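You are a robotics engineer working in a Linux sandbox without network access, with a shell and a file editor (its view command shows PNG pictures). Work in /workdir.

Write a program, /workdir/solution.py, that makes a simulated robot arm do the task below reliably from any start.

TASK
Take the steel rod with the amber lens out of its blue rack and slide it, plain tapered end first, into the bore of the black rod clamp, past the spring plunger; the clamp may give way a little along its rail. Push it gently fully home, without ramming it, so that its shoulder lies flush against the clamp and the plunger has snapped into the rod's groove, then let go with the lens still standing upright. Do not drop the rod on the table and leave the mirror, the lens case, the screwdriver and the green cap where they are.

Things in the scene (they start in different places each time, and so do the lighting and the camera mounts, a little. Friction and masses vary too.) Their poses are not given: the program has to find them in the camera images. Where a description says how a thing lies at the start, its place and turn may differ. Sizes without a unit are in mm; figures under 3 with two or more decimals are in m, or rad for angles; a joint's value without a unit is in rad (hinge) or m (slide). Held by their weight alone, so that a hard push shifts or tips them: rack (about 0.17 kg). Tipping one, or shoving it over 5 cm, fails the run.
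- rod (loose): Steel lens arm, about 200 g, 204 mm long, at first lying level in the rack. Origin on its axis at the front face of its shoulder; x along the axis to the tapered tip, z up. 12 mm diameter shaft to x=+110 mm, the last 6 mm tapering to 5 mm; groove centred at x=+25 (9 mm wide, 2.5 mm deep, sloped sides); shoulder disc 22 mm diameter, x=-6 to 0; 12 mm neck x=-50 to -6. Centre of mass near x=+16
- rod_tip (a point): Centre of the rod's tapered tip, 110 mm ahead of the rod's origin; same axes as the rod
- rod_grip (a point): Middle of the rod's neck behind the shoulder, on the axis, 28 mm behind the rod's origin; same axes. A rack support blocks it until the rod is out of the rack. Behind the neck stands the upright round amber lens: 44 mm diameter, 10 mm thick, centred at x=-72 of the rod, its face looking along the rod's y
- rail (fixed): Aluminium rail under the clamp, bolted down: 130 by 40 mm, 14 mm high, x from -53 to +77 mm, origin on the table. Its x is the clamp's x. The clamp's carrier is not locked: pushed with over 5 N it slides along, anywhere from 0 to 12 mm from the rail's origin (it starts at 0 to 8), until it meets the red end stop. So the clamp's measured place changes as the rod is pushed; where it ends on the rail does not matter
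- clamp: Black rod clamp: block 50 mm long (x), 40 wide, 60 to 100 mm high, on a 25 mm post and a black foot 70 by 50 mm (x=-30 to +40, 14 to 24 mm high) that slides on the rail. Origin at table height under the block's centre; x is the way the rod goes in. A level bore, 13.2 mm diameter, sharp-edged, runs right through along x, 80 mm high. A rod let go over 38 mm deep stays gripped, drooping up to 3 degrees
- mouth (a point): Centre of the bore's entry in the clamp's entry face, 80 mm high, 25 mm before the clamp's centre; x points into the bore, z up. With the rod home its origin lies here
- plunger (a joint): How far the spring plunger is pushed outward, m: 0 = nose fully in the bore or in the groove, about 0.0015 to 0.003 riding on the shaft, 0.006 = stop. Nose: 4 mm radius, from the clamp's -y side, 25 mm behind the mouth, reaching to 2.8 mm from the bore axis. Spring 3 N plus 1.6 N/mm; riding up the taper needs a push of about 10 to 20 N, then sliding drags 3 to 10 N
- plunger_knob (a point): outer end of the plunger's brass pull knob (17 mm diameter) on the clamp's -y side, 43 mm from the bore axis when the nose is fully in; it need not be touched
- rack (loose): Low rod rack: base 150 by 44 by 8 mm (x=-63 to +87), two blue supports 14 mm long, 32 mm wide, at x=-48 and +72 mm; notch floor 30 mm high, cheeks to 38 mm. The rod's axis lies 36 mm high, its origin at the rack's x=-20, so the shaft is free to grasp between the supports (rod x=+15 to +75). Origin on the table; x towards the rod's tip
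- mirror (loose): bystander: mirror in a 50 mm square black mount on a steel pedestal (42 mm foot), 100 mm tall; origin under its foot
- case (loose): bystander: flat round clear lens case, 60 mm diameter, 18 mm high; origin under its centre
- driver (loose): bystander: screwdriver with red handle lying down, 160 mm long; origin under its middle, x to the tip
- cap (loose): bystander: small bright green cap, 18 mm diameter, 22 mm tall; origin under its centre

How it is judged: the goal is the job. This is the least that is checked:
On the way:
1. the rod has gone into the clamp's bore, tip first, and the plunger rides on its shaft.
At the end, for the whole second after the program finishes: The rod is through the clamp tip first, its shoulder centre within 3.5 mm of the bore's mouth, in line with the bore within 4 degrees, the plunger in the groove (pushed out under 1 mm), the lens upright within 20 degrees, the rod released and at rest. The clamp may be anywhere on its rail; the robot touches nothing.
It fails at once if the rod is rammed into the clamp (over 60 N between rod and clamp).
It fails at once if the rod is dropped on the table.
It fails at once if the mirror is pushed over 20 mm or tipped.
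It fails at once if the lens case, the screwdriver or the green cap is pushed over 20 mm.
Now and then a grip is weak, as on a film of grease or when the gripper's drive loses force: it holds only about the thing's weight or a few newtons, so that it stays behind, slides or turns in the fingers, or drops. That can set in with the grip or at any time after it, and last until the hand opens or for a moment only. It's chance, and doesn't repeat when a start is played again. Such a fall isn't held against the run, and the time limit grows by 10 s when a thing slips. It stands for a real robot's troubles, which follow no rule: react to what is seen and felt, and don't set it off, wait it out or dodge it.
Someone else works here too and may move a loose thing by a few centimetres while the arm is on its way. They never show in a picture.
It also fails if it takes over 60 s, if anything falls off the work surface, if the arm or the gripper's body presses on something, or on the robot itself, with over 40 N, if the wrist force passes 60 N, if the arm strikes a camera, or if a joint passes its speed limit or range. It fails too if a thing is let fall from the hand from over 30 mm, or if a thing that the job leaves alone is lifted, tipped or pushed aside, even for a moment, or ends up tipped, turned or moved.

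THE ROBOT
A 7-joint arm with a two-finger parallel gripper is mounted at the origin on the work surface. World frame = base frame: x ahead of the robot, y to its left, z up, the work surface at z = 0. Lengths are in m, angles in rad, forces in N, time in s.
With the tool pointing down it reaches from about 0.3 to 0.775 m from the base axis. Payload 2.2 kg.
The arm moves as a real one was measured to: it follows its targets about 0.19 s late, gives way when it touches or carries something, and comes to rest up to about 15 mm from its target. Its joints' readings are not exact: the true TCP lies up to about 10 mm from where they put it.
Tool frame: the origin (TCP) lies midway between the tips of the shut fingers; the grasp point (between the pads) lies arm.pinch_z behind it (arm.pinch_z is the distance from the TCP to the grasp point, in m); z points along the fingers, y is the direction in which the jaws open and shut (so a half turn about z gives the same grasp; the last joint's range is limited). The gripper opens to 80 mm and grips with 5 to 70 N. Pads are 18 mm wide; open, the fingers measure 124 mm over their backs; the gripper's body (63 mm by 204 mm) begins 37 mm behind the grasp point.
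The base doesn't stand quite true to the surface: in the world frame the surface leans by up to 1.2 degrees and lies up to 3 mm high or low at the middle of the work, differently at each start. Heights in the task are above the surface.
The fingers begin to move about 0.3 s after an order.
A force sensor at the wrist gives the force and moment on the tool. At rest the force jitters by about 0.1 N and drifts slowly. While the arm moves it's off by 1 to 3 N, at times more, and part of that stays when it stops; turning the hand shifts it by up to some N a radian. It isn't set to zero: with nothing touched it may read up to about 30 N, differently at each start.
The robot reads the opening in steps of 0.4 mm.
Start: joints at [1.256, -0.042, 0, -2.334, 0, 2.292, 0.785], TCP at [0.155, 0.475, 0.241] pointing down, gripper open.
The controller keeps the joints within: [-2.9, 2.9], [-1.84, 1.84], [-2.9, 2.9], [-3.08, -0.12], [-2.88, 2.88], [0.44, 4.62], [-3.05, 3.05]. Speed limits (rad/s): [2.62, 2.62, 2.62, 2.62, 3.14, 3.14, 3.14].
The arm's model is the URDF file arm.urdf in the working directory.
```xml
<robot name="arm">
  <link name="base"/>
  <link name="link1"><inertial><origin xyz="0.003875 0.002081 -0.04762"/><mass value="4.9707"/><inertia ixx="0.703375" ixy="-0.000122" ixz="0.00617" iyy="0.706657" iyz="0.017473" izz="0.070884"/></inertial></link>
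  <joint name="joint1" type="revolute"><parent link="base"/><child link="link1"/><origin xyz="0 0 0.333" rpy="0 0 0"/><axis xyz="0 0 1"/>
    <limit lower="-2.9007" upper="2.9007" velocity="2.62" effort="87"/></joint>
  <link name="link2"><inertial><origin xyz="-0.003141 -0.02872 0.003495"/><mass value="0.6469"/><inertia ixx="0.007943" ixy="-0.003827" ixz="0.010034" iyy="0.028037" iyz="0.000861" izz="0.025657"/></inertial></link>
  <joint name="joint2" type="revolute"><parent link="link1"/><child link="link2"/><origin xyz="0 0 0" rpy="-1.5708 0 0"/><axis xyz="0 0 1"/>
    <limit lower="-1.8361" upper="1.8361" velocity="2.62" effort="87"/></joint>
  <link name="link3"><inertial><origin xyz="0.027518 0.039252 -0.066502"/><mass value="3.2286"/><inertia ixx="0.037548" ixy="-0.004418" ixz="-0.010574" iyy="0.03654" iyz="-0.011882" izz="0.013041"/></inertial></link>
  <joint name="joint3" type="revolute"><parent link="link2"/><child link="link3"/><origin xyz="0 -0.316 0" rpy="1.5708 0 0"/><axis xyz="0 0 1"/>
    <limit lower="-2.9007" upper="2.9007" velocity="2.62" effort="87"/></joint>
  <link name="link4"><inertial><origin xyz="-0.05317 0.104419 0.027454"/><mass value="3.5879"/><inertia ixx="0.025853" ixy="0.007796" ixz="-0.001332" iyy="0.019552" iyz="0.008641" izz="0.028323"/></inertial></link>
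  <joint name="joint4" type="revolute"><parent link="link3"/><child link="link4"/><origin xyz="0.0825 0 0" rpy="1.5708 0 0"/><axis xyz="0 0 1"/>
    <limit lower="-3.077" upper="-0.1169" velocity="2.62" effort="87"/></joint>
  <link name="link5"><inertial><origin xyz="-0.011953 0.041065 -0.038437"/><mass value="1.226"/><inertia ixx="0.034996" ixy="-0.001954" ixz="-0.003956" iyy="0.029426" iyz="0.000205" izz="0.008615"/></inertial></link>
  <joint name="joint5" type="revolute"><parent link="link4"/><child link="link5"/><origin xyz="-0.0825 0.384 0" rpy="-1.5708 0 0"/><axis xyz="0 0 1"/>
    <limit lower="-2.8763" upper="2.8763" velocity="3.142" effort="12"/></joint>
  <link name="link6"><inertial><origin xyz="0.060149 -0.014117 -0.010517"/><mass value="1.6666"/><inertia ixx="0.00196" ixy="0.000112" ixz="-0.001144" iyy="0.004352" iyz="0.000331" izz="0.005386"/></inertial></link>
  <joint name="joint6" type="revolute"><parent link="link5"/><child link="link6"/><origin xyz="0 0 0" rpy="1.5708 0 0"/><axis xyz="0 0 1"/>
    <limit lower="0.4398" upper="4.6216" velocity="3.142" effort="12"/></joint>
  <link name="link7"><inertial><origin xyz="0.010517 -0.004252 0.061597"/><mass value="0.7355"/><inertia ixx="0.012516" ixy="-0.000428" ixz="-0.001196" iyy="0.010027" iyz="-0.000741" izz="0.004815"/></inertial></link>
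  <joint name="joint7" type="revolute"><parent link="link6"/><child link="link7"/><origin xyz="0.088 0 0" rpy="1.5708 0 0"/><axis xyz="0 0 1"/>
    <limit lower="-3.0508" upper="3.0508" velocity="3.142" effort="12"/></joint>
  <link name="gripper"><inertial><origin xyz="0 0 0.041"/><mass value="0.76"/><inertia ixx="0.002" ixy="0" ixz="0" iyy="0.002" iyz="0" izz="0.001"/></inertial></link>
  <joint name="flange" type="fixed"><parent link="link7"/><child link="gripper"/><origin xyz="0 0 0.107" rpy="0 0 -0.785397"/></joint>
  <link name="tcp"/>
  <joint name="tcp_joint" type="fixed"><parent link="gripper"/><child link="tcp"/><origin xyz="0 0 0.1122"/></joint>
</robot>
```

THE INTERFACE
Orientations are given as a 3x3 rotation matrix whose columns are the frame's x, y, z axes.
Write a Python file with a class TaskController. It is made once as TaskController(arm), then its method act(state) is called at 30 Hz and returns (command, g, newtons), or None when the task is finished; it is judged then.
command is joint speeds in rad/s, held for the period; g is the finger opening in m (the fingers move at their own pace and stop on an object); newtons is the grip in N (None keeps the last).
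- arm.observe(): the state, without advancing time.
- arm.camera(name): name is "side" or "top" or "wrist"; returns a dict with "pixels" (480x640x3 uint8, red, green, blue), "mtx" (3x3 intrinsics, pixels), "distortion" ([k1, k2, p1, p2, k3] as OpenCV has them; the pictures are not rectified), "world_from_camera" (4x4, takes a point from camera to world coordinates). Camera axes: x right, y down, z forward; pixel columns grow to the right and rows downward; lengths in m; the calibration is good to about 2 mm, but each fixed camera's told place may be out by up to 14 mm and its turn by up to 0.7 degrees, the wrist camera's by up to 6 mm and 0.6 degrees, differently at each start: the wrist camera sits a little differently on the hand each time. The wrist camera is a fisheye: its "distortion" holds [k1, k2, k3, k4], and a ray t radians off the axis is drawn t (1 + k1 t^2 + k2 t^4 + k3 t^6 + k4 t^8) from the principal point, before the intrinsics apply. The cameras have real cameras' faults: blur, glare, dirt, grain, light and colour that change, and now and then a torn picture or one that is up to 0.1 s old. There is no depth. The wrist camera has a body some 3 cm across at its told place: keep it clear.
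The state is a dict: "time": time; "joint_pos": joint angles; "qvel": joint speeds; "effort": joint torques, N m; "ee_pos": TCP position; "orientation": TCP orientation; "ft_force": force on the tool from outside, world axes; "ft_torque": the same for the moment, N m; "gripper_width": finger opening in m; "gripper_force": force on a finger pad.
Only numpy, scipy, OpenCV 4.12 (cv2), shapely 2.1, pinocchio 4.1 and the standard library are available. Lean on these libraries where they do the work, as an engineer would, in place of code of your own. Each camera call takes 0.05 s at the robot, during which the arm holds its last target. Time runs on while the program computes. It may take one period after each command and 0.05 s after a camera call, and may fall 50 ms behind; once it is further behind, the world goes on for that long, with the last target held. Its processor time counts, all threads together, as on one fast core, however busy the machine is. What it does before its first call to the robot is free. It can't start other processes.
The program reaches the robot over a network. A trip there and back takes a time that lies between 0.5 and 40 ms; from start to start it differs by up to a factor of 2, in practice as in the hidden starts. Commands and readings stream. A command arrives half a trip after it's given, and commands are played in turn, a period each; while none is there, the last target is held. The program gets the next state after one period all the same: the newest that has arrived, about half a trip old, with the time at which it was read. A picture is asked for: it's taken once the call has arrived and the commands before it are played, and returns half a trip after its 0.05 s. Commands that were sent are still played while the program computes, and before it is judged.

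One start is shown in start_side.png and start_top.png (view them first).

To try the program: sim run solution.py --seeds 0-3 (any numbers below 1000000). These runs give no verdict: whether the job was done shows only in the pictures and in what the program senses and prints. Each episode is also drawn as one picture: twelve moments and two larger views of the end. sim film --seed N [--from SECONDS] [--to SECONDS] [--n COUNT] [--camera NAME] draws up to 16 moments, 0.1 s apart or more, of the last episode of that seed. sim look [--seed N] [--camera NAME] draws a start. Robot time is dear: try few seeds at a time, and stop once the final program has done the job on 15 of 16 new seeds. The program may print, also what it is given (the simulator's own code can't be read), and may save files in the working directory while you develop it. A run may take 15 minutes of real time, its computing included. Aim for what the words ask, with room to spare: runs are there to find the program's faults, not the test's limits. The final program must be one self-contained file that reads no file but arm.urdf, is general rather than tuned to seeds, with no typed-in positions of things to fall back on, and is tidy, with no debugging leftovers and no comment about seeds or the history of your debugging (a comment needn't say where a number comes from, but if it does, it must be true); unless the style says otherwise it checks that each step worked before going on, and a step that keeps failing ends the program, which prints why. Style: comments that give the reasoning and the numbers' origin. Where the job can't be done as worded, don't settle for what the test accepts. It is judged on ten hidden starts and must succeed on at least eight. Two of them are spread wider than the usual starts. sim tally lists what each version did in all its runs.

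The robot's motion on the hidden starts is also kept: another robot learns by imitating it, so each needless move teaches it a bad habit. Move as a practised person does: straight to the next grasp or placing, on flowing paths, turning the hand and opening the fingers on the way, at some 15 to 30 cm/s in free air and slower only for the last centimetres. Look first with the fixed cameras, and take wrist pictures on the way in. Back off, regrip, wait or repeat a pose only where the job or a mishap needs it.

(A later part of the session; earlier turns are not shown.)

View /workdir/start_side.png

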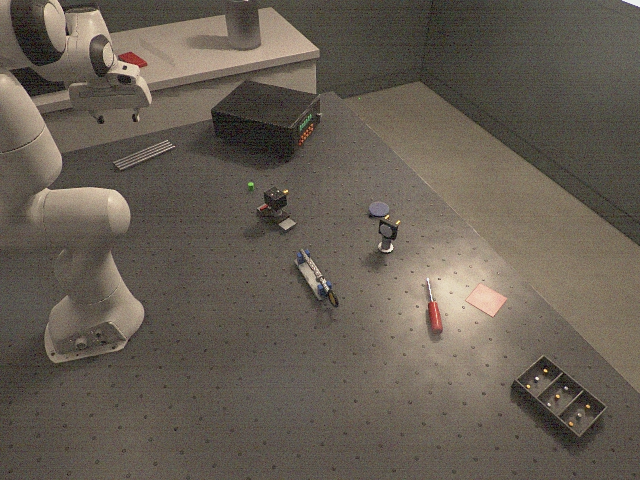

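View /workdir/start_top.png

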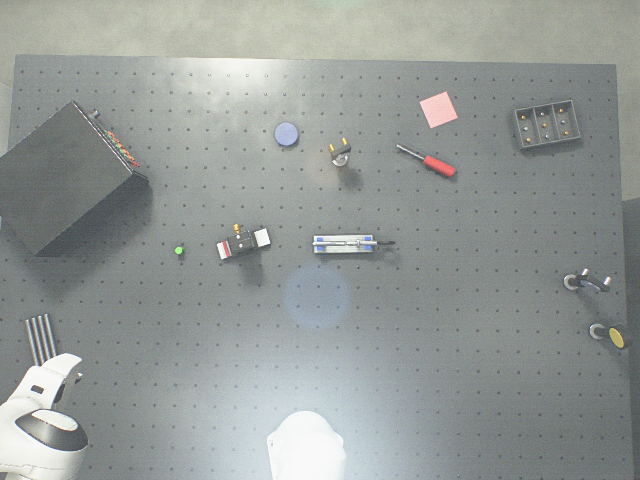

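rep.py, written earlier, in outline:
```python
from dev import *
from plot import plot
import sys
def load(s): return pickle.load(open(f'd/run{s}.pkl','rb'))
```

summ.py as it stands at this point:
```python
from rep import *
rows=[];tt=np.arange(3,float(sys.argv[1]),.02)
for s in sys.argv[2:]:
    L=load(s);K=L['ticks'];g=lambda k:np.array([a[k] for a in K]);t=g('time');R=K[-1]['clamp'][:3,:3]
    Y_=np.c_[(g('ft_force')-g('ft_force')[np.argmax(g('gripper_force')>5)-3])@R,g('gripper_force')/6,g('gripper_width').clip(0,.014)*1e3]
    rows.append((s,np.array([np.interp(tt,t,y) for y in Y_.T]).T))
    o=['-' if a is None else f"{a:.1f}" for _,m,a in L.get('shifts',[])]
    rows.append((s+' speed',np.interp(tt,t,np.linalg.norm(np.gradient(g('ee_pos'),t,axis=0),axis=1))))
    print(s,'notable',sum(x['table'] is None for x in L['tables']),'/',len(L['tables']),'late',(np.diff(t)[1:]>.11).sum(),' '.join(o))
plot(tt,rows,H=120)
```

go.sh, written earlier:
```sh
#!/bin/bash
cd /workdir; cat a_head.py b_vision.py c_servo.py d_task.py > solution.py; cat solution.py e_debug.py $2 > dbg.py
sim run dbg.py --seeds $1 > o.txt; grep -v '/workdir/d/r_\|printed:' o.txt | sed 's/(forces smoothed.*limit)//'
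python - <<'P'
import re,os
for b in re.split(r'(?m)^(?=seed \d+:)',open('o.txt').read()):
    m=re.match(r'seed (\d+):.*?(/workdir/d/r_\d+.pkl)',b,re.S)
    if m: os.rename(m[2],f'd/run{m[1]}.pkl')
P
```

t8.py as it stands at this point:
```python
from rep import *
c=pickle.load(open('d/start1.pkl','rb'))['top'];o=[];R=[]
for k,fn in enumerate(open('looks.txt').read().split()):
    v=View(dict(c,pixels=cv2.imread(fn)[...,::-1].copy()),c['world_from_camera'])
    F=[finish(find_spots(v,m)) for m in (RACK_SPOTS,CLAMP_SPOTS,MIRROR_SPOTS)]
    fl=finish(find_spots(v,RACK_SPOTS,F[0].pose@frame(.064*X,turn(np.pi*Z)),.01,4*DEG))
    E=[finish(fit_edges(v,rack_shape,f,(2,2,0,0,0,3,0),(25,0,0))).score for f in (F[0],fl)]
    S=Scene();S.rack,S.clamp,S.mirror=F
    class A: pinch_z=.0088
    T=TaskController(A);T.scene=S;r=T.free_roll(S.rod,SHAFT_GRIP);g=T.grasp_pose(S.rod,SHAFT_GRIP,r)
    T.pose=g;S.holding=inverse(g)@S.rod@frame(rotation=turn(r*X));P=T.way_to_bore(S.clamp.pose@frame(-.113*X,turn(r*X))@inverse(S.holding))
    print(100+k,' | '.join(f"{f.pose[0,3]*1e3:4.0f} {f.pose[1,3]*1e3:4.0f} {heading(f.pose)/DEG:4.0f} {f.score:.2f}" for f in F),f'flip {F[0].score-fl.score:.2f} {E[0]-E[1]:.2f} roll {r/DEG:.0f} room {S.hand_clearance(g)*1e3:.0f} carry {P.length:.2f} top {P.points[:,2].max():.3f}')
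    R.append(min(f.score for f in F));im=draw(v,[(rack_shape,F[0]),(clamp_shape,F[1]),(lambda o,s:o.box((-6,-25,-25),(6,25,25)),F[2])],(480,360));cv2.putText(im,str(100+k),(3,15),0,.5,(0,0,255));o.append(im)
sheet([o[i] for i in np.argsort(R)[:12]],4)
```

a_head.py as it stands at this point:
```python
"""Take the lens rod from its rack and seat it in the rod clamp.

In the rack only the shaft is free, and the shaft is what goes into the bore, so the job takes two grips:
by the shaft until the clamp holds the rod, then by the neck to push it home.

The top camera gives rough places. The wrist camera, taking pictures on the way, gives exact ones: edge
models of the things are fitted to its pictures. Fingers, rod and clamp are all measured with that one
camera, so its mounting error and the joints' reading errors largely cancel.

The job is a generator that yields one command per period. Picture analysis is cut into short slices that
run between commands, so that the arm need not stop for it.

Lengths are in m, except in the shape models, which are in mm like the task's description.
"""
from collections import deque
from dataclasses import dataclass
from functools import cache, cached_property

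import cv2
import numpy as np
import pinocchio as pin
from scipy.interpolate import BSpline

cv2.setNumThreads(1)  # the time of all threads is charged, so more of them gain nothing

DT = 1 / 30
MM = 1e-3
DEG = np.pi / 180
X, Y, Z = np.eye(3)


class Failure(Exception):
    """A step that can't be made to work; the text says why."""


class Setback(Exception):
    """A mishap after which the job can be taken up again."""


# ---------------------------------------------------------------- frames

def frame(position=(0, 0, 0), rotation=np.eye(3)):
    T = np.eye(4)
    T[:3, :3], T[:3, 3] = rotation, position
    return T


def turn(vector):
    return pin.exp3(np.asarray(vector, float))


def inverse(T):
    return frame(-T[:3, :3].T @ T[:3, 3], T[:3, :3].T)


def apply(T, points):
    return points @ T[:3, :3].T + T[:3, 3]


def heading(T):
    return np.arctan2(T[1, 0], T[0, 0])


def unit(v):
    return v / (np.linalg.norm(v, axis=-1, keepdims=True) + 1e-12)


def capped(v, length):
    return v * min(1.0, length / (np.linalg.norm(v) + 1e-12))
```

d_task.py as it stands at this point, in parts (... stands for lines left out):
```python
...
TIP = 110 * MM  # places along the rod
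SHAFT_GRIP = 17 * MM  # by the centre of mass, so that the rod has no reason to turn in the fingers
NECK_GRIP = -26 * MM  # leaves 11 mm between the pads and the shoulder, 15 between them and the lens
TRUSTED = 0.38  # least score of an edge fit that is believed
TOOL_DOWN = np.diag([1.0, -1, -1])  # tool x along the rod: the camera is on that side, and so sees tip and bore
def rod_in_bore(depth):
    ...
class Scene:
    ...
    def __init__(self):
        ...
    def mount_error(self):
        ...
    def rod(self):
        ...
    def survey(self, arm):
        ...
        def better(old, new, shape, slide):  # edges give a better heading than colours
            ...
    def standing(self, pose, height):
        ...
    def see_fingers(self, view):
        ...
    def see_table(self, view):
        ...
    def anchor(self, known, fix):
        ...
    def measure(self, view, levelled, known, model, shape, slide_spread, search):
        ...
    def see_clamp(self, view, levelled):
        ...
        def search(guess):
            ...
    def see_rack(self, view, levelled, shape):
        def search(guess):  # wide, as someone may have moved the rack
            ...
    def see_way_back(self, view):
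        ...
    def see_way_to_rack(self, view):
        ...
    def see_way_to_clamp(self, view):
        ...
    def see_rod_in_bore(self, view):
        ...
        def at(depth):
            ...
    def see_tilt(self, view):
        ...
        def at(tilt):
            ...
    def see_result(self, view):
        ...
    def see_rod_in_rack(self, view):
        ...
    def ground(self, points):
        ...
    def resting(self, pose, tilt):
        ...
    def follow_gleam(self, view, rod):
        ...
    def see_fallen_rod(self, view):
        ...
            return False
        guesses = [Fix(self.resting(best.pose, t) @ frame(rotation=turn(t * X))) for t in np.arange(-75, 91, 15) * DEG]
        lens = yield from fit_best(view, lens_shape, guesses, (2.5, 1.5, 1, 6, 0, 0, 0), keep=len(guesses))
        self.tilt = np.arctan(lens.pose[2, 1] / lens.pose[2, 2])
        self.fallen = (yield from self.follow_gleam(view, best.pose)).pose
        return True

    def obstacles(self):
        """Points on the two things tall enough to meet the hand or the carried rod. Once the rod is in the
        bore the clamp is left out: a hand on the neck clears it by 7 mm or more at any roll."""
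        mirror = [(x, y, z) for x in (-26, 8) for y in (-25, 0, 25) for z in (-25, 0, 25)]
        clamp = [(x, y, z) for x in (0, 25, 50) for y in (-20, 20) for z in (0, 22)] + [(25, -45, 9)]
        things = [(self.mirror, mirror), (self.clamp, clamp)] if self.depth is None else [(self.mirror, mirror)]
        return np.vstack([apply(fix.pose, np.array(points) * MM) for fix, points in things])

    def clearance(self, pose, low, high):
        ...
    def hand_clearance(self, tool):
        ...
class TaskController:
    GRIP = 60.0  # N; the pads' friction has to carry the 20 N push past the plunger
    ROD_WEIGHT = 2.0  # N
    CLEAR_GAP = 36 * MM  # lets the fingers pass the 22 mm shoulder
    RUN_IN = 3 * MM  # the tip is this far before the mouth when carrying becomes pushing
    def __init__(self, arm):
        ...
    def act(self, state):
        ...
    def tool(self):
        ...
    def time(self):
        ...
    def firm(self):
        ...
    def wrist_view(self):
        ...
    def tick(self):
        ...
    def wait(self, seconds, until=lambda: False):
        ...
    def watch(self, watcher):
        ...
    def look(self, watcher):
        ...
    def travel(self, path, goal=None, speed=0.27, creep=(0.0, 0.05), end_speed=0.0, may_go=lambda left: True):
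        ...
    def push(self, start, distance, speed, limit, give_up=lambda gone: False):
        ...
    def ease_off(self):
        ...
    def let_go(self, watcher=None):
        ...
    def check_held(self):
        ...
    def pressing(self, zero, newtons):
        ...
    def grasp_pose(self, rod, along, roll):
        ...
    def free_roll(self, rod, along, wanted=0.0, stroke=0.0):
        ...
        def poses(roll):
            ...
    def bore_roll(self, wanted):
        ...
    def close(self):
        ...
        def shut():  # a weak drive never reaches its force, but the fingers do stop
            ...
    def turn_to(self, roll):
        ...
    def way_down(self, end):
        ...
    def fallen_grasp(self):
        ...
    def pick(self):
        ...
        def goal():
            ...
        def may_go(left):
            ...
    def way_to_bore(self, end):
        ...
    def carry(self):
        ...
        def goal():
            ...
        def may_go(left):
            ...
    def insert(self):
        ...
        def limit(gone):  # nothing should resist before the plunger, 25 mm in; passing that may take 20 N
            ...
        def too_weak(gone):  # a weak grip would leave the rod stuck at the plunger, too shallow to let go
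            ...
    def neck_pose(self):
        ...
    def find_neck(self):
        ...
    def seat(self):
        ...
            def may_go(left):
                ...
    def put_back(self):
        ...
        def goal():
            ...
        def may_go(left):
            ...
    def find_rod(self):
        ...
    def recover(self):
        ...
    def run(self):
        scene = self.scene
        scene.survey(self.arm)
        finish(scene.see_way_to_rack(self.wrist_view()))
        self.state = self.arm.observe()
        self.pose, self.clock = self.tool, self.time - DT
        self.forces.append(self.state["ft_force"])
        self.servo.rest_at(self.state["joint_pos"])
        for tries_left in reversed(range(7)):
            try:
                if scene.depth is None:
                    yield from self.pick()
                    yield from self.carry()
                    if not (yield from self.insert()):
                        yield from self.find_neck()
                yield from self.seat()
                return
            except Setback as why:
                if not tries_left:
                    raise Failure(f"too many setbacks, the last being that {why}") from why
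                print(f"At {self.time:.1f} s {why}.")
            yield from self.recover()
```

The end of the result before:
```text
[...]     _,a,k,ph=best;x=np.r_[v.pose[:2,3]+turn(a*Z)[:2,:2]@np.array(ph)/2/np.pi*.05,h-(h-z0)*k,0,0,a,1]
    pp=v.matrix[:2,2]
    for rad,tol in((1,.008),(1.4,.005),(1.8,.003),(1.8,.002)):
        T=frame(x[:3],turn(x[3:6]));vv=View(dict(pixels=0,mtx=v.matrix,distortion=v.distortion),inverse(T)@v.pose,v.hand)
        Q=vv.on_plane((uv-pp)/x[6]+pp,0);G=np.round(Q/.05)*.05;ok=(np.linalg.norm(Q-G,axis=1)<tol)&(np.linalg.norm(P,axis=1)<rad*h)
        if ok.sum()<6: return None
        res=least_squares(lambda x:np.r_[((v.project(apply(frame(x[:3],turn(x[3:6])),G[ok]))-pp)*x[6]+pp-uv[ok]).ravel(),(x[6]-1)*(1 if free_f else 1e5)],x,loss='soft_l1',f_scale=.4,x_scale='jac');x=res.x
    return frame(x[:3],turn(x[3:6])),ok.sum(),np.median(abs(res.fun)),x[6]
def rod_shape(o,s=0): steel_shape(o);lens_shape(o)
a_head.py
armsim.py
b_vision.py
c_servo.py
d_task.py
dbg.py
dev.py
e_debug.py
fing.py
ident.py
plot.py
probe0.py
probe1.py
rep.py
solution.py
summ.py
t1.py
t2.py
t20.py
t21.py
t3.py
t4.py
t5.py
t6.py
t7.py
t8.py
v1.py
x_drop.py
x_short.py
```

```bash
cd /workdir && cat > t22.py <<'E'
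from rep import *
from shapely import MultiPoint, LineString, Polygon, box
c=pickle.load(open('d/start1.pkl','rb'))['top'];o=[];R=[]
for k,fn in enumerate(open('looks.txt').read().split()):
    shot=dict(c,pixels=cv2.imread(fn)[...,::-1].copy())
    class A: pinch_z=.0088;camera=lambda n:shot
    T=TaskController(A);S=T.scene;S.survey(A);T.servo.rest_at(np.array([1.256,-.042,0,-2.334,0,2.292,.785]))
    M=inverse(S.clamp.pose)@S.mirror.pose
    b=T.bore_roll(0);hb=min(S.hand_clearance(T.grasp_pose(S.clamp.pose,x,b)) for x in (-.12,-.09,-.06))
    r=T.free_roll(S.rod,SHAFT_GRIP,np.clip(b,-15*DEG,15*DEG));g=T.grasp_pose(S.rod,SHAFT_GRIP,r);hr=S.hand_clearance(g)
    T.pose=g;S.holding=inverse(g)@S.rod@frame(rotation=turn(r*X));P=T.way_to_bore(S.clamp.pose@frame(-.113*X,turn(b*X))@inverse(S.holding))
    S.depth=0.;line=S.clearance(S.clamp.pose,(-207,-6,-22),(0,6,22))
    ps=[P.at(d) for d in np.linspace(0,P.length,150)]
    pr=min(S.clearance(p@S.holding,(-94,-6,-22),(110,6,22)) for p in ps);ph=min(map(S.hand_clearance,ps))
    R.append((min(line,pr,ph),f"{100+k} mirror {M[:2,3]*1e3} {heading(M)/DEG:.0f} line {line*1e3:.0f} bore roll {b/DEG:.0f} room {hb*1e3:.0f} | rack roll {r/DEG:.0f} room {hr*1e3:.0f} | path rod {pr*1e3:.0f} hand {ph*1e3:.0f} top {P.points[:,2].max():.3f}"))
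for _,s in sorted(R)[:22]: print(s)
E
python t22.py
```

```text
107 mirror [-92.53 -21.06] 147 line -2 bore roll 0 room -5 | rack roll 0 room 285 | path rod -2 hand -5 top 0.076
148 mirror [-262.48 -309.84] 117 line 288 bore roll 0 room 31 | rack roll -20 room 9 | path rod 43 hand 9 top 0.076
141 mirror [-146.01 -276.94] 99 line 259 bore roll 0 room 31 | rack roll -25 room 11 | path rod 49 hand 11 top 0.076
126 mirror [-324.89   32.26] 81 line 97 bore roll 0 room 31 | rack roll 0 room 185 | path rod 12 hand 72 top 0.176
105 mirror [-105.35 -122.51] 123 line 96 bore roll 0 room 16 | rack roll 0 room 124 | path rod 96 hand 16 top 0.076
143 mirror [-208.83  -99.33] 154 line 67 bore roll 0 room 28 | rack roll 0 room 89 | path rod 67 hand 17 top 0.076
104 mirror [-229.07 -211.54] 106 line 191 bore roll 0 room 31 | rack roll -5 room 18 | path rod 104 hand 17 top 0.076
146 mirror [-116.01 -126.36] 104 line 106 bore roll 0 room 19 | rack roll 0 room 117 | path rod 104 hand 19 top 0.076
147 mirror [-351.98  -91.9 ] 159 line 133 bore roll 0 room 31 | rack roll 0 room 117 | path rod 50 hand 20 top 0.076
124 mirror [-319.25 -102.55] 101 line 123 bore roll 0 room 31 | rack roll 0 room 87 | path rod 89 hand 20 top 0.076
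101 mirror [-100.62 -189.2 ] 115 line 165 bore roll 0 room 31 | rack roll -20 room 21 | path rod 88 hand 21 top 0.076
123 mirror [ -66.77 -140.6 ] 148 line 109 bore roll 0 room 21 | rack roll 0 room 79 | path rod 90 hand 21 top 0.076
113 mirror [-327.93 -155.57] 108 line 167 bore roll 0 room 31 | rack roll 0 room 22 | path rod 94 hand 22 top 0.076
121 mirror [-188.98 -134.68] 142 line 104 bore roll 0 room 31 | rack roll 0 room 136 | path rod 104 hand 22 top 0.076
142 mirror [-390.7  -215.99] 78 line 261 bore roll 0 room 31 | rack roll 0 room 40 | path rod 55 hand 27 top 0.076
132 mirror [-139.99 -135.9 ] 80 line 118 bore roll 0 room 29 | rack roll 0 room 232 | path rod 118 hand 27 top 0.076
106 mirror [-246.55  -89.63] 79 line 82 bore roll 0 room 31 | rack roll 0 room 237 | path rod 76 hand 28 top 0.076
125 mirror [-268.44 -258.47] 91 line 247 bore roll 0 room 31 | rack roll 0 room 28 | path rod 115 hand 28 top 0.076
102 mirror [ -91.37 -328.21] 149 line 297 bore roll 0 room 31 | rack roll 0 room 30 | path rod 47 hand 29 top 0.076
158 mirror [ -81.12 -144.47] 89 line 130 bore roll 0 room 31 | rack roll 0 room 44 | path rod 63 hand 29 top 0.076
119 mirror [ -78.68 -150.84] 125 line 124 bore roll 0 room 31 | rack roll 0 room 190 | path rod 123 hand 32 top 0.076
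116 mirror [-356.49  -29.28] 69 line 126 bore roll 0 room 31 | rack roll 0 room 48 | path rod 69 hand 32 top 0.076
```

```bash
cd /workdir && python - <<'E'
def sub(f,a,b):
    s=open(f).read();assert s.count(a)==1,(a,s.count(a));open(f,'w').write(s.replace(a,b))
d='d_task.py'
sub('a_head.py','import BSpline\n','import BSpline\nfrom shapely import LineString, Polygon\n')
sub(d,'''    def obstacles(self):''','''    def bore_is_blocked(self):
        """Does the mirror's mount stand where the 204 mm long rod has to be just before it goes in?"""
        mount = np.array([(-6, -25, 0), (6, -25, 0), (6, 25, 0), (-6, 25, 0)]) * MM
        footprint = Polygon(apply(inverse(self.clamp.pose) @ self.mirror.pose, mount)[:, :2])
        return self.mirror.score > 0.6 and footprint.distance(LineString([(-204 * MM, 0), (0, 0)])) < 6 * MM

    def obstacles(self):''')
sub(d,'''        scene.survey(self.arm)
''','''        scene.survey(self.arm)
        if scene.bore_is_blocked():
            raise Failure("the mirror stands in line with the bore, so the rod can't go in without pushing it")
''')
E
sed -i 's/    M=inverse/    if S.bore_is_blocked(): print("blocked",100+k)\n    M=inverse/' t22.py; python t22.py | grep blocked
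cat > x_back.py <<'E'

_T2=TaskController
class TaskController(_T2):
    staged=0
    def insert(s):
        s.staged+=1
        if s.staged==1:
            yield from s.travel(Path(s.pose,frame(-.03*s.scene.clamp.pose[:3,0])@s.pose),speed=.08)
            raise Setback("staged")
        return (yield from super().insert())
    def bore_roll(s,w): return 20*DEG if s.staged and s.scene.holding is not None else super().bore_roll(w)
E
./go.sh 14,15 x_back.py; python summ.py 30 14 15; python rep.py 14 9.5 14.5 | grep -v held; python summ.py 30 14 15 >/dev/null
```

View /workdir/m.png

View /workdir/p.png

```text
blocked 107
seed 14: ran (22.21 s, 0.35 s of it while the program computed)
  peaks : {'wrist_N': 13.58, 'joint_speed': 0.64}
    0.0:pick 4.6:carry 6.7:insert At 7.2 s staged.
    7.2:recover/put_back 9.8:pick 10.4:carry 12.6:insert 15.1:find_neck 15.9:seat Giving up: the way leads out of the arm's reach.
    20.9: 
seed 15: ran (20.82 s, 0.46 s of it while the program computed)
  peaks : {'wrist_N': 14.59, 'joint_speed': 0.6}
    0.0:pick 4.8:carry 6.9:insert At 7.4 s staged.
    7.4:recover/put_back 9.7:pick 10.3:carry 12.3:insert 14.7:seat The rod is home (seen): shoulder 0.3 mm from the clamp, lens 1 degrees from upright.
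    19.2: 
seed 14 drawn, picture: /workdir/pics/film_58_14.png
seed 15 drawn, picture: /workdir/pics/film_58_15.png
2 run
14 notable 0 / 44 late 2 0.1 1.0 0.7 0.2 0.1 0.0 0.0 0.2 0.3 0.3 0.2 0.0 0.1 0.0
15 notable 0 / 43 late 0 0.0 0.2 0.1 0.1 0.0 0.0 0.0 0.2 0.3 0.2 0.1 0.1 0.0
#32 t=9.84 v=0.002 z=0.117 table [(array([-0.12,  0.13,  0.13]), array([-0.83,  1.28]))]
     rack p=[ 647.15 -134.18   44.35] yaw=117.3 n=[-0.88  1.32] sl=0.4 sc=0.49/232 @9.93
#33 t=10.12 v=0.002 z=0.117 table [(array([-0.09,  0.06,  0.07]), array([-1.  ,  1.36]))]
     rack p=[ 647.08 -134.26   44.54] yaw=117.3 n=[-0.96  1.35] sl=0.5 sc=0.48/232 @10.21
#34 t=10.44 v=0.003 z=0.117 table [(array([-0.01,  0.21,  0.  ]), array([-0.9 ,  1.38]))]
#35 t=10.72 v=0.130 z=0.126 table [(array([ 0.38, -0.15,  0.3 ]), array([-0.84,  1.21]))]
#36 t=11.01 v=0.167 z=0.159 table [(array([0.03, 0.13, 0.84]), array([-0.7 ,  1.26]))]
#37 t=11.27 v=0.181 z=0.167 table [(array([1.03, 1.18, 0.25]), array([-0.88,  1.09]))]
#38 t=11.55 v=0.259 z=0.165 table [(array([-1.48,  2.72,  0.56]), array([-1.01,  1.5 ]))]
#39 t=11.83 v=0.193 z=0.162 table [(array([2.51, 0.61, 1.49]), array([-1.15,  0.81]))]
     clamp p=[513.64 159.96  82.06] yaw=105.1 n=[-0.94  1.19] sl=-10.6 sc=0.32/77 @11.92
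     clamp p=[512.81 162.98  82.06] yaw=105.0 n=[-0.94  1.19] sl=-10.2 sc=0.30/72 @12.02
#40 t=12.12 v=0.043 z=0.154 table [(array([1.95, 0.36, 0.78]), array([-1.1 ,  0.44]))]
     clamp p=[515.74 157.3   82.87] yaw=105.3 n=[-1.03  0.74] sl=-5.1 sc=0.41/129 @12.20
     clamp p=[515.79 157.22  82.84] yaw=105.5 n=[-1.07  0.68] sl=-5.1 sc=0.41/129 @12.30
#41 t=12.40 v=0.023 z=0.156 table [(array([0.34, 0.18, 0.31]), array([-1.1 ,  0.41]))]
     clamp p=[515.56 157.57  83.15] yaw=105.7 n=[-1.07  0.51] sl=-5.4 sc=0.42/111 @12.48
     clamp p=[515.56 157.57  83.15] yaw=105.7 n=[-1.07  0.51] sl=-5.4 sc=0.42/111 @12.58
```

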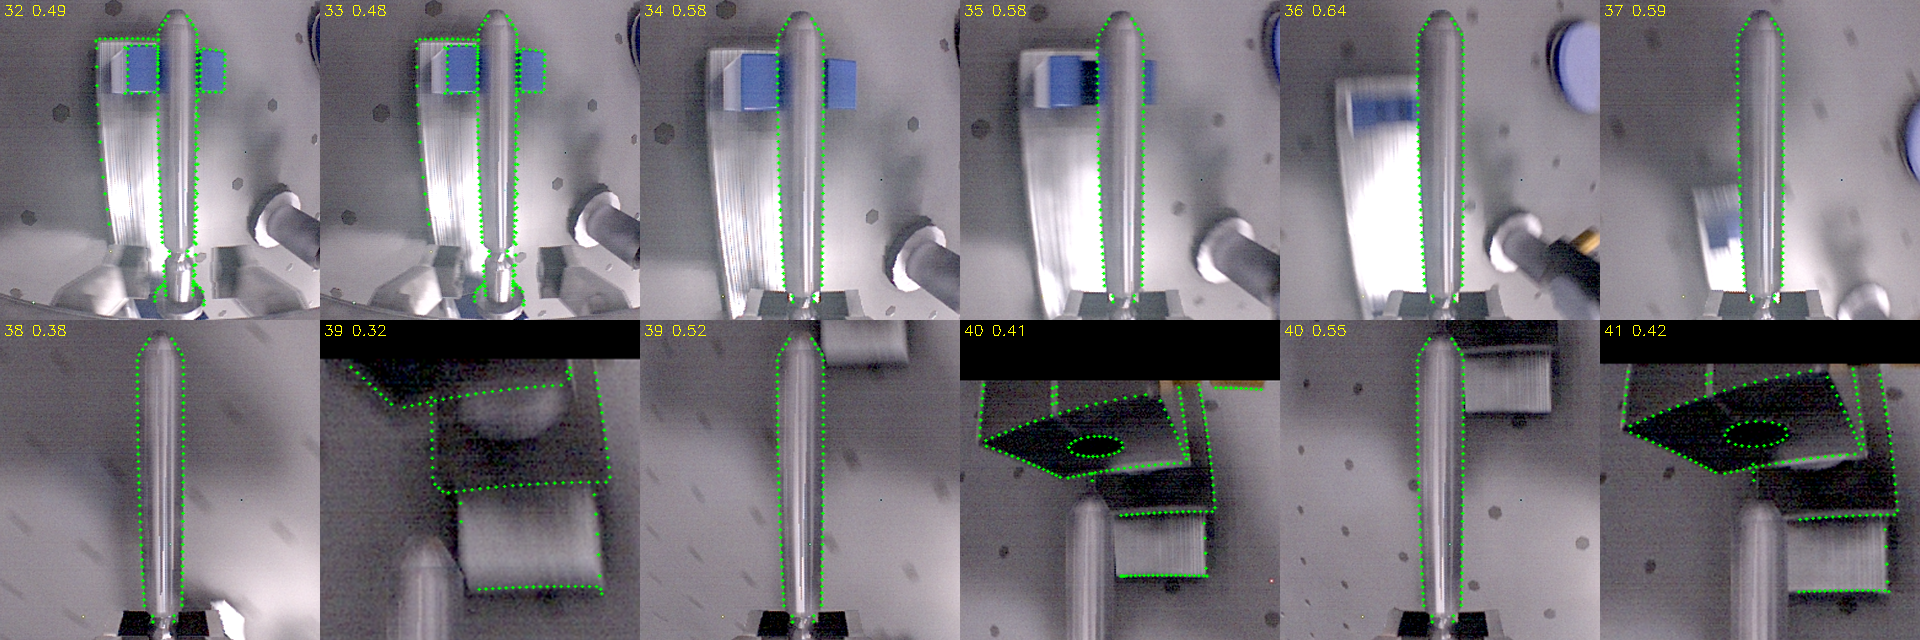

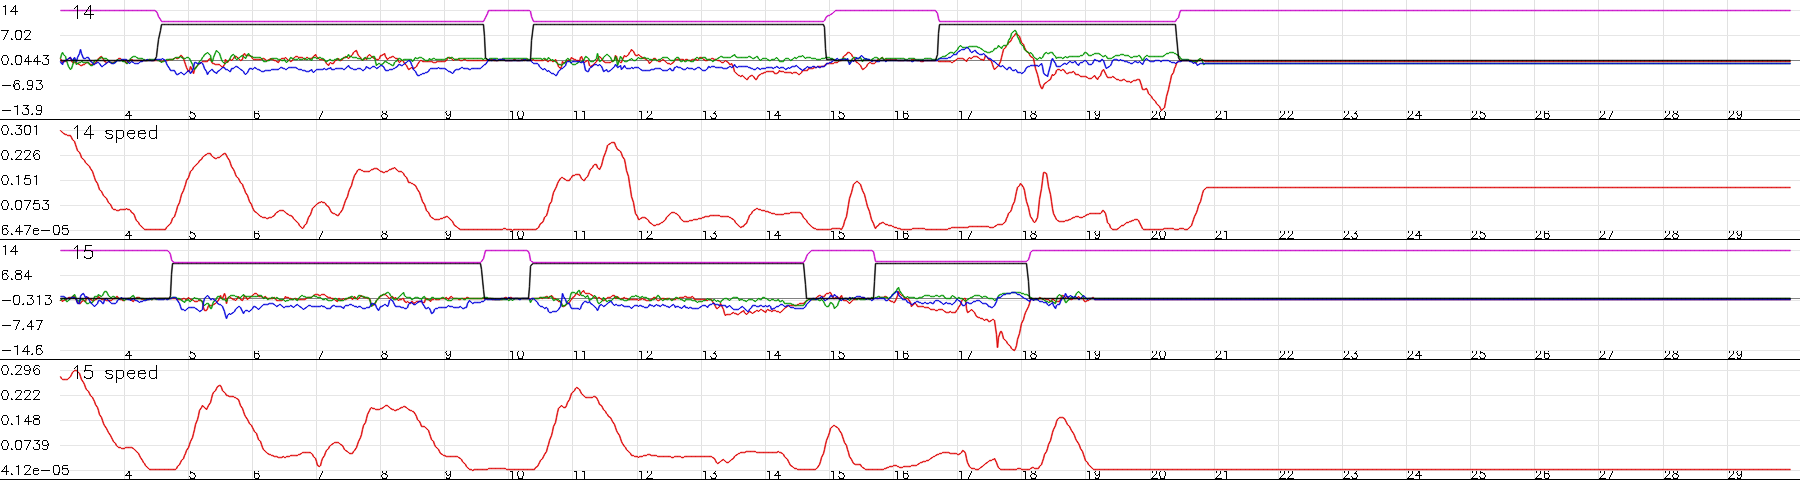

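```bash
cd /workdir && python rep.py 14 14.5 21; python - <<'E'
from rep import *
L=load(14);S=Servo()
for a in L['ticks'][::6]:
    if a['time']>15 or 4<a['time']<4.4: 
        J=S.jacobian(a['joint_pos'],S.tcp);print(round(a['time'],1),a['joint_pos'],round(np.linalg.svd(np.delete(J,2,1))[1][-1],3),round(np.linalg.svd(J)[1][-1],3),a['ph'],(inverse(a['clamp'])@a['pose'])[1,2].round(2))
import glob
for f in sorted(glob.glob('d/run*.pkl')):
    L=pickle.load(open(f,'rb'));print(f[5:-4],min(np.linalg.svd(np.delete(S.jacobian(a['joint_pos'],S.tcp),2,1))[1][-1] for a in L['ticks']).round(3),end='; ')
E
```

View /workdir/m.png

```text
#42 t=14.95 v=0.004 z=0.157 table [(array([1.17, 1.15, 0.33]), array([-1.17,  0.32]))]
     clamp p=[517.13 158.04  83.59] yaw=105.0 n=[-1.13  0.38] sl=-5.3 sc=0.52/270 @14.95
     bored p=[526.35 123.46  82.32] yaw=105.0 n=[-0.75 -1.03] sl=32.1 sc=0.24/13 @14.95
     bored p=[530.03 112.62  82.  ] yaw=103.4 n=[-0.71 -1.16] sl=46.5 sc=0.10/18 @14.95
     bored p=[527.06 122.75  82.29] yaw=104.1 n=[-0.73 -1.08] sl=36.0 sc=0.35/17 @14.95
     bored p=[526.35 123.53  82.34] yaw=105.0 n=[-0.74 -1.06] sl=33.0 sc=0.25/13 @14.95
     bored p=[526.65 123.86  82.32] yaw=104.3 n=[-0.74 -1.07] sl=34.5 sc=0.48/17 @14.95
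#43 t=15.88 v=0.017 z=0.159 table [(array([-0.31, -0.46, -0.18]), array([-1.13,  0.38]))]
     clamp p=[516.84 157.63  83.54] yaw=104.9 n=[-1.1   0.39] sl=-4.8 sc=0.51/273 @15.88
     bored p=[524.62 126.48  82.06] yaw=104.8 n=[-0.73 -1.01] sl=32.1 sc=0.42/53 @15.88
     bored p=[524.58 126.27  81.91] yaw=104.7 n=[-0.72 -1.04] sl=34.5 sc=0.43/52 @15.88
     bored p=[524.62 126.83  82.41] yaw=105.0 n=[-0.71 -1.09] sl=30.0 sc=0.43/51 @15.88
     bored p=[524.59 126.34  81.94] yaw=104.7 n=[-0.74 -0.99] sl=33.0 sc=0.44/53 @15.88
     bored p=[524.63 126.76  82.32] yaw=105.0 n=[-0.7  -1.11] sl=31.5 sc=0.42/53 @15.88
4.1 [-0.15  0.68 -0.   -1.94  1.04  2.86 -2.39] 0.118 0.14 pick/close -0.43
4.4 [-0.15  0.69 -0.   -1.93  1.05  2.87 -2.4 ] 0.115 0.138 pick/close -0.43
15.2 [ 0.25  0.52  0.02 -1.97 -0.03  2.15 -0.77] 0.189 0.189 find_neck/travel 0.35
15.4 [ 0.21  0.52  0.02 -1.97 -0.03  2.15 -0.79] 0.189 0.189 find_neck/travel 0.34
15.6 [ 0.17  0.52  0.02 -1.97 -0.03  2.16 -0.84] 0.189 0.189 find_neck 0.34
15.8 [ 0.16  0.52  0.03 -1.97 -0.03  2.16 -0.84] 0.188 0.188 find_neck 0.34
16.2 [ 0.16  0.52  0.03 -1.97 -0.03  2.16 -0.84] 0.188 0.188 seat/close 0.34
16.4 [ 0.16  0.52  0.03 -1.97 -0.03  2.16 -0.84] 0.188 0.188 seat/close 0.34
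16.6 [ 0.16  0.52  0.03 -1.97 -0.03  2.16 -0.84] 0.188 0.188 seat/close 0.34
16.8 [ 0.16  0.52  0.03 -1.97 -0.03  2.16 -0.84] 0.188 0.188 seat/travel 0.3
17.0 [ 0.16  0.5   0.03 -2.02 -0.03  2.24 -0.84] 0.193 0.193 seat/travel 0.12
17.2 [ 0.16  0.43  0.03 -2.18 -0.03  2.52 -0.84] 0.208 0.208 seat/travel -0.11
17.4 [ 0.16  0.38  0.03 -2.35 -0.01  2.89 -0.86] 0.166 0.21 seat/travel -0.32
17.6 [ 0.19  0.39  0.03 -2.44  0.19  3.15 -1.02] 0.027 0.136 seat/travel -0.42
17.8 [ 0.25  0.4   0.03 -2.42  0.57  3.19 -1.36] 0.02 0.095 seat/push -0.42
18.0 [ 0.28  0.42  0.02 -2.38  0.97  3.24 -1.72] 0.016 0.056 seat/push -0.42
18.2 [ 0.31  0.44  0.02 -2.31  1.36  3.25 -2.09] 0.022 0.03 seat/push -0.42
18.4 [ 0.31  0.45  0.04 -2.24  1.65  3.19 -2.38] 0.037 0.037 seat/push -0.42
18.6 [ 0.33  0.45  0.04 -2.23  1.7   3.22 -2.4 ] 0.032 0.033 seat/push -0.42
18.8 [ 0.35  0.46  0.04 -2.23  1.72  3.22 -2.41] 0.03 0.031 seat/push -0.42
19.0 [ 0.36  0.46  0.04 -2.23  1.74  3.23 -2.41] 0.028 0.031 seat/push -0.42
19.2 [ 0.38  0.46  0.04 -2.22  1.75  3.23 -2.41] 0.027 0.03 seat/push -0.42
19.4 [ 0.4   0.46  0.04 -2.22  1.76  3.25 -2.41] 0.024 0.028 seat/push -0.42
19.6 [ 0.4   0.46  0.04 -2.21  1.77  3.25 -2.41] 0.023 0.027 seat/push -0.42
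19.8 [ 0.42  0.46  0.04 -2.21  1.78  3.25 -2.41] 0.023 0.028 seat/push -0.42
20.0 [ 0.42  0.47  0.04 -2.21  1.78  3.26 -2.41] 0.021 0.026 seat/push -0.42
20.2 [ 0.42  0.47  0.04 -2.21  1.78  3.26 -2.41] 0.021 0.026 seat/let_go/ease_off -0.42
20.4 [ 0.42  0.47  0.04 -2.21  1.78  3.26 -2.41] 0.021 0.026 seat/let_go -0.42
20.6 [ 0.42  0.46  0.04 -2.21  1.78  3.26 -2.4 ] 0.021 0.026 seat/travel -0.42
20.8 [ 0.42  0.42  0.04 -2.28  1.6   3.26 -2.22] 0.021 0.021 seat/travel -0.42
1 0.203; 10 0.199; 1002 0.193; 1003 0.16; 1004 0.202; 1007 0.185; 101 0.166; 102 0.174; 107 0.113; 11 0.185; 12 0.187; 126 0.174; 13 0.194; 14 0.016; 141 0.072; 148 0.021; 15 0.072; 2 0.053; 3 0.03; 4 0.202; 5 0.208; 6 0.192; 7 0.185; 8 0.201; 9 0.205;
```

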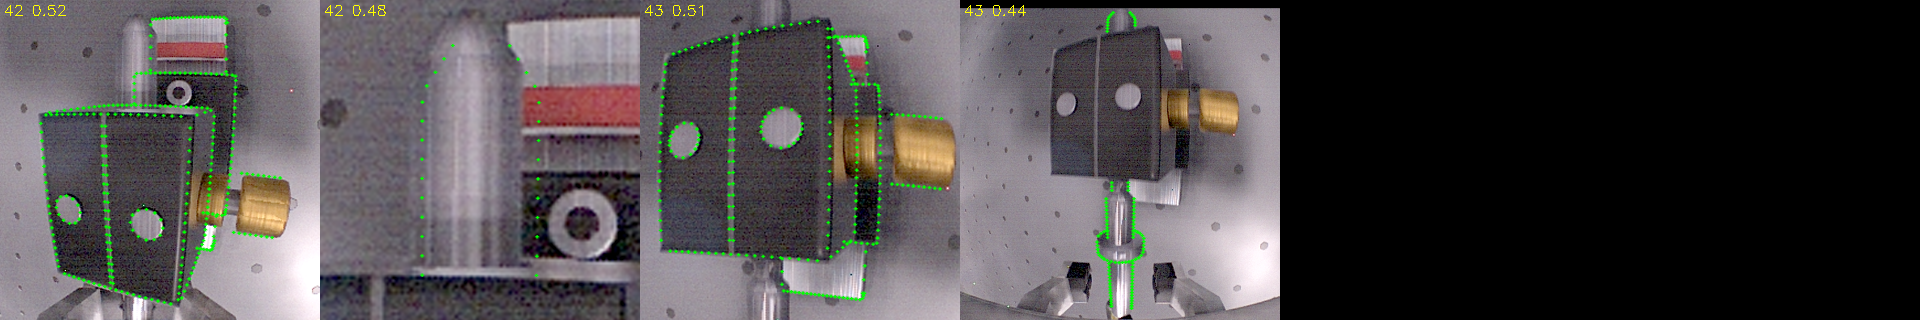

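```bash
cd /workdir && head -c 1500 armsim.py; cat > t23.py <<'E'
from rep import *
import os
if not os.path.exists('d/scenes.pkl'):
    c=pickle.load(open('d/start1.pkl','rb'))['top'];D={}
    for k,fn in enumerate(open('looks.txt').read().split()):
        shot=dict(c,pixels=cv2.imread(fn)[...,::-1].copy())
        class A: camera=lambda n:shot
        S=Scene();S.survey(A);D[100+k]=[f.pose for f in (S.rack,S.clamp,S.mirror)]
    for k in (14,15,2,3):
        s=load(k)['shots'][0]['scene'];D[k]=[s[n]['pose'] for n in('rack','clamp','mirror')]
    pickle.dump(D,open('d/scenes.pkl','wb'))
D=pickle.load(open('d/scenes.pkl','rb'))
class A: pinch_z=.0088
class Sv(Servo):
    W=0
    def jacobian(s,q,l): s.q=q;return super().jacobian(q,l)
    def joint_motion(s,J,t):
        w=np.ones(7);w[2]=np.interp(s.q[5],(2.65,2.95),(0,s.W));return w*(J.T@np.linalg.solve(J*w@J.T,t))
for force in (None,-25,-15):
  for W in (0,1,3,8):
    R=[]
    for k,P in D.items():
        T=TaskController(A);S=T.scene;S.rack,S.clamp,S.mirror=map(Fix,P);v=T.servo=Sv();v.W=W
        q=np.array([1.256,-.042,0,-2.334,0,2.292,.785]);v.rest_at(q);pin.framesForwardKinematics(v.model,v.data,q);T.pose=v.data.oMf[v.tcp].homogeneous
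        r=T.free_roll(S.rod,SHAFT_GRIP,(force or 0)*DEG);g=T.grasp_pose(S.rod,SHAFT_GRIP,r);p1=T.way_down(g)
        Q=[];rate=0;sg=1
        for n in (0,1):
            if n:
                v.rest_at(q);T.pose=g;S.holding=inverse(g)@S.rod@frame(rotation=turn(r*X));b=T.bore_roll(r)
                p1=T.way_to_bore(S.clamp.pose@frame(-.035*X,turn(b*X))@inverse(S.holding))
            for d in np.arange(0,p1.length,.005):
                q2=v.solve(p1.at(d),q,.04)
                if q2 is None: rate=99;break
                rate=max(rate,abs(q2-q).max()/.005*min(.22,p1.top_speed));q=q2;Q.append(q);sg=min(sg,np.linalg.svd(v.jacobian(q,v.tcp))[1][-1])
        R.append((round(float(rate),1),k,round(r/DEG),round(float(sg),2),round(float(abs(np.array(Q)[:,2]).max()),2)))
    print(force,W,sum(r[0]>2 for r in R),sorted(R)[::-1][:6])
E
python t23.py
```

```text
from plot import plot
exec(open('a_head.py').read()+open('c_servo.py').read())
PUSH_STIFFNESS=800
def run(fs,delay,fn):
    S=Servo();m,d=S.model,S.model.createData();m2=Servo()
    q=np.array([1.256,-.042,0,-2.334,0,2.292,.785]);v=np.zeros(7);qt=q.copy();hist=[(-1,*qt),(0,*qt)];t=0;Fc=np.array([.6,.95,.6,.7,.5,.55,.33])*fs
    def fk(): pin.framesForwardKinematics(m,d,q);return d.oMf[S.tcp].homogeneous.copy()
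    def sim(T):
        nonlocal q,v,t
        H=np.array(hist[-12:])
        for _ in range(int(round(T/(DT/10)))):
            h=DT/10;t+=h;x=np.array([np.interp(t-delay,H[:,0],H[:,j+1]) for j in range(7)]);J=m2.jacobian(q,S.flange)
            tau=(S.JOINT_SPRING+J.T@S.FLANGE_SPRING@J)@(x-q)-(S.JOINT_DAMPER+J.T@S.FLANGE_DAMPER@J)@v-pin.nonLinearEffects(m,d,q,v).copy()+pin.computeGeneralizedGravity(m,d,q)+np.array([0,.2,0,.2,0,0,0])
            M=pin.crba(m,d,q);M=np.triu(M)+np.triu(M,1).T+np.eye(7)*.08;W=np.linalg.inv(M)*h;vn=v+W@tau;f=np.zeros(7)
            for it in range(8):
                for j in range(7):
                    n=np.clip(f[j]-vn[j]/W[j,j],-Fc[j],Fc[j]);vn+=W[:,j]*(n-f[j]);f[j]=n
            v=vn;q=q+v*h
    def Rd(y): return turn(y*Z)@np.diag([1,-1,-1])
    g=frame((.53,-.1,.03),Rd(1.0));e=frame((.5,.05,.072),Rd(1.7));e2=e@frame((.08,0,0));e3=e2@frame((0,.003,.003))
    L=[];clock=-DT;k=0;pose=fk()
    for goal,via,vm in((g,[g[:3,3]+.17*Z,g[:3,3]+.07*Z],.28),(e,[g[:3,3]+.05*Z,apply(e,-.05*X)],.2),(e2,[],.03),(e3,[],.03)):
        P=Path(pose,goaNone 0 1 [(3.8, 101, -20, 0.1, 0.0), (2.0, 148, -20, 0.04, 0.0), (1.5, 14, -25, 0.03, 0.0), (1.3, 141, -25, 0.1, 0.0), (1.0, 157, 0, 0.18, 0.0), (0.9, 154, 0, 0.21, 0.0)]
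None 1 1 [(2.7, 141, -25, 0.02, 0.63), (1.7, 14, -25, 0.02, 0.26), (1.2, 148, -25, 0.1, 0.29), (1.1, 101, -20, 0.11, 0.17), (1.0, 157, 0, 0.18, 0.0), (0.9, 154, 0, 0.21, 0.01)]
None 3 0 [(1.9, 141, -25, 0.07, 0.58), (1.9, 14, -25, 0.02, 0.46), (1.2, 148, -25, 0.09, 0.31), (1.2, 101, -20, 0.11, 0.19), (1.0, 157, 0, 0.18, 0.01), (0.9, 154, 0, 0.21, 0.02)]
None 8 2 [(2.2, 141, -25, 0.05, 0.81), (2.1, 14, -25, 0.02, 0.63), (1.2, 148, -25, 0.09, 0.34), (1.2, 101, -20, 0.1, 0.24), (1.0, 157, 0, 0.18, 0.01), (0.9, 154, 0, 0.21, 0.03)]
-25 0 24 [(99.0, 145, -20, 0.02, 0.0), (99.0, 119, -20, 0.04, 0.0), (99.0, 110, -25, 0.04, 0.0), (99.0, 108, -25, 0.05, 0.0), (99.0, 106, -25, 0.06, 0.0), (99.0, 105, -25, 0.04, 0.0)]
-25 1 30 [(99.0, 137, -25, 0.01, 2.85), (99.0, 106, -25, 0.04, 2.86), (15.0, 107, -20, 0.01, 0.88), (10.8, 118, -25, 0.0, 0.91), (10.6, 15, -25, 0.01, 0.47), (9.5, 145, -25, 0.01, 0.69)]
-25 3 37 [(99.0, 145, -25, 0.01, 2.72), (99.0, 137, -25, 0.01, 2.86), (99.0, 129, -25, 0.04, 2.86), (99.0, 127, -25, 0.02, 2.85), (99.0, 107, -20, 0.01, 2.84), (99.0, 106, -25, 0.05, 2.85)]
-25 8 40 [(99.0, 137, -25, 0.01, 2.86), (99.0, 134, -20, 0.01, 2.85), (99.0, 129, -25, 0.04, 2.76), (99.0, 128, -25, 0.02, 2.86), (99.0, 127, -25, 0.02, 2.79), (99.0, 115, -25, 0.01, 2.86)]
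-15 0 11 [(99.0, 145, -15, 0.02, 0.0), (99.0, 142, -15, 0.05, 0.0), (16.5, 149, -15, 0.06, 0.0), (6.3, 15, -15, 0.05, 0.0), (5.5, 118, -15, 0.04, 0.0), (3.8, 101, -20, 0.1, 0.0)]
-15 1 3 [(2.9, 107, -15, 0.04, 0.38), (2.8, 131, -15, 0.05, 0.25), (2.7, 141, -25, 0.02, 0.63), (1.8, 106, -15, 0.07, 0.52), (1.7, 145, -15, 0.03, 0.15), (1.7, 14, -25, 0.02, 0.26)]
-15 3 4 [(4.1, 107, -15, 0.03, 0.64), (3.6, 106, -15, 0.03, 1.01), (2.9, 131, -15, 0.04, 0.32), (2.2, 128, -15, 0.04, 0.58), (1.9, 145, -15, 0.02, 0.23), (1.9, 141, -25, 0.07, 0.58)]
-15 8 11 [(99.0, 106, -15, 0.02, 2.86), (5.7, 107, -15, 0.02, 0.86), (3.0, 128, -15, 0.04, 0.8), (2.9, 131, -15, 0.05, 0.33), (2.8, 145, -15, 0.02, 0.34), (2.4, 137, -15, 0.05, 0.57)]
```

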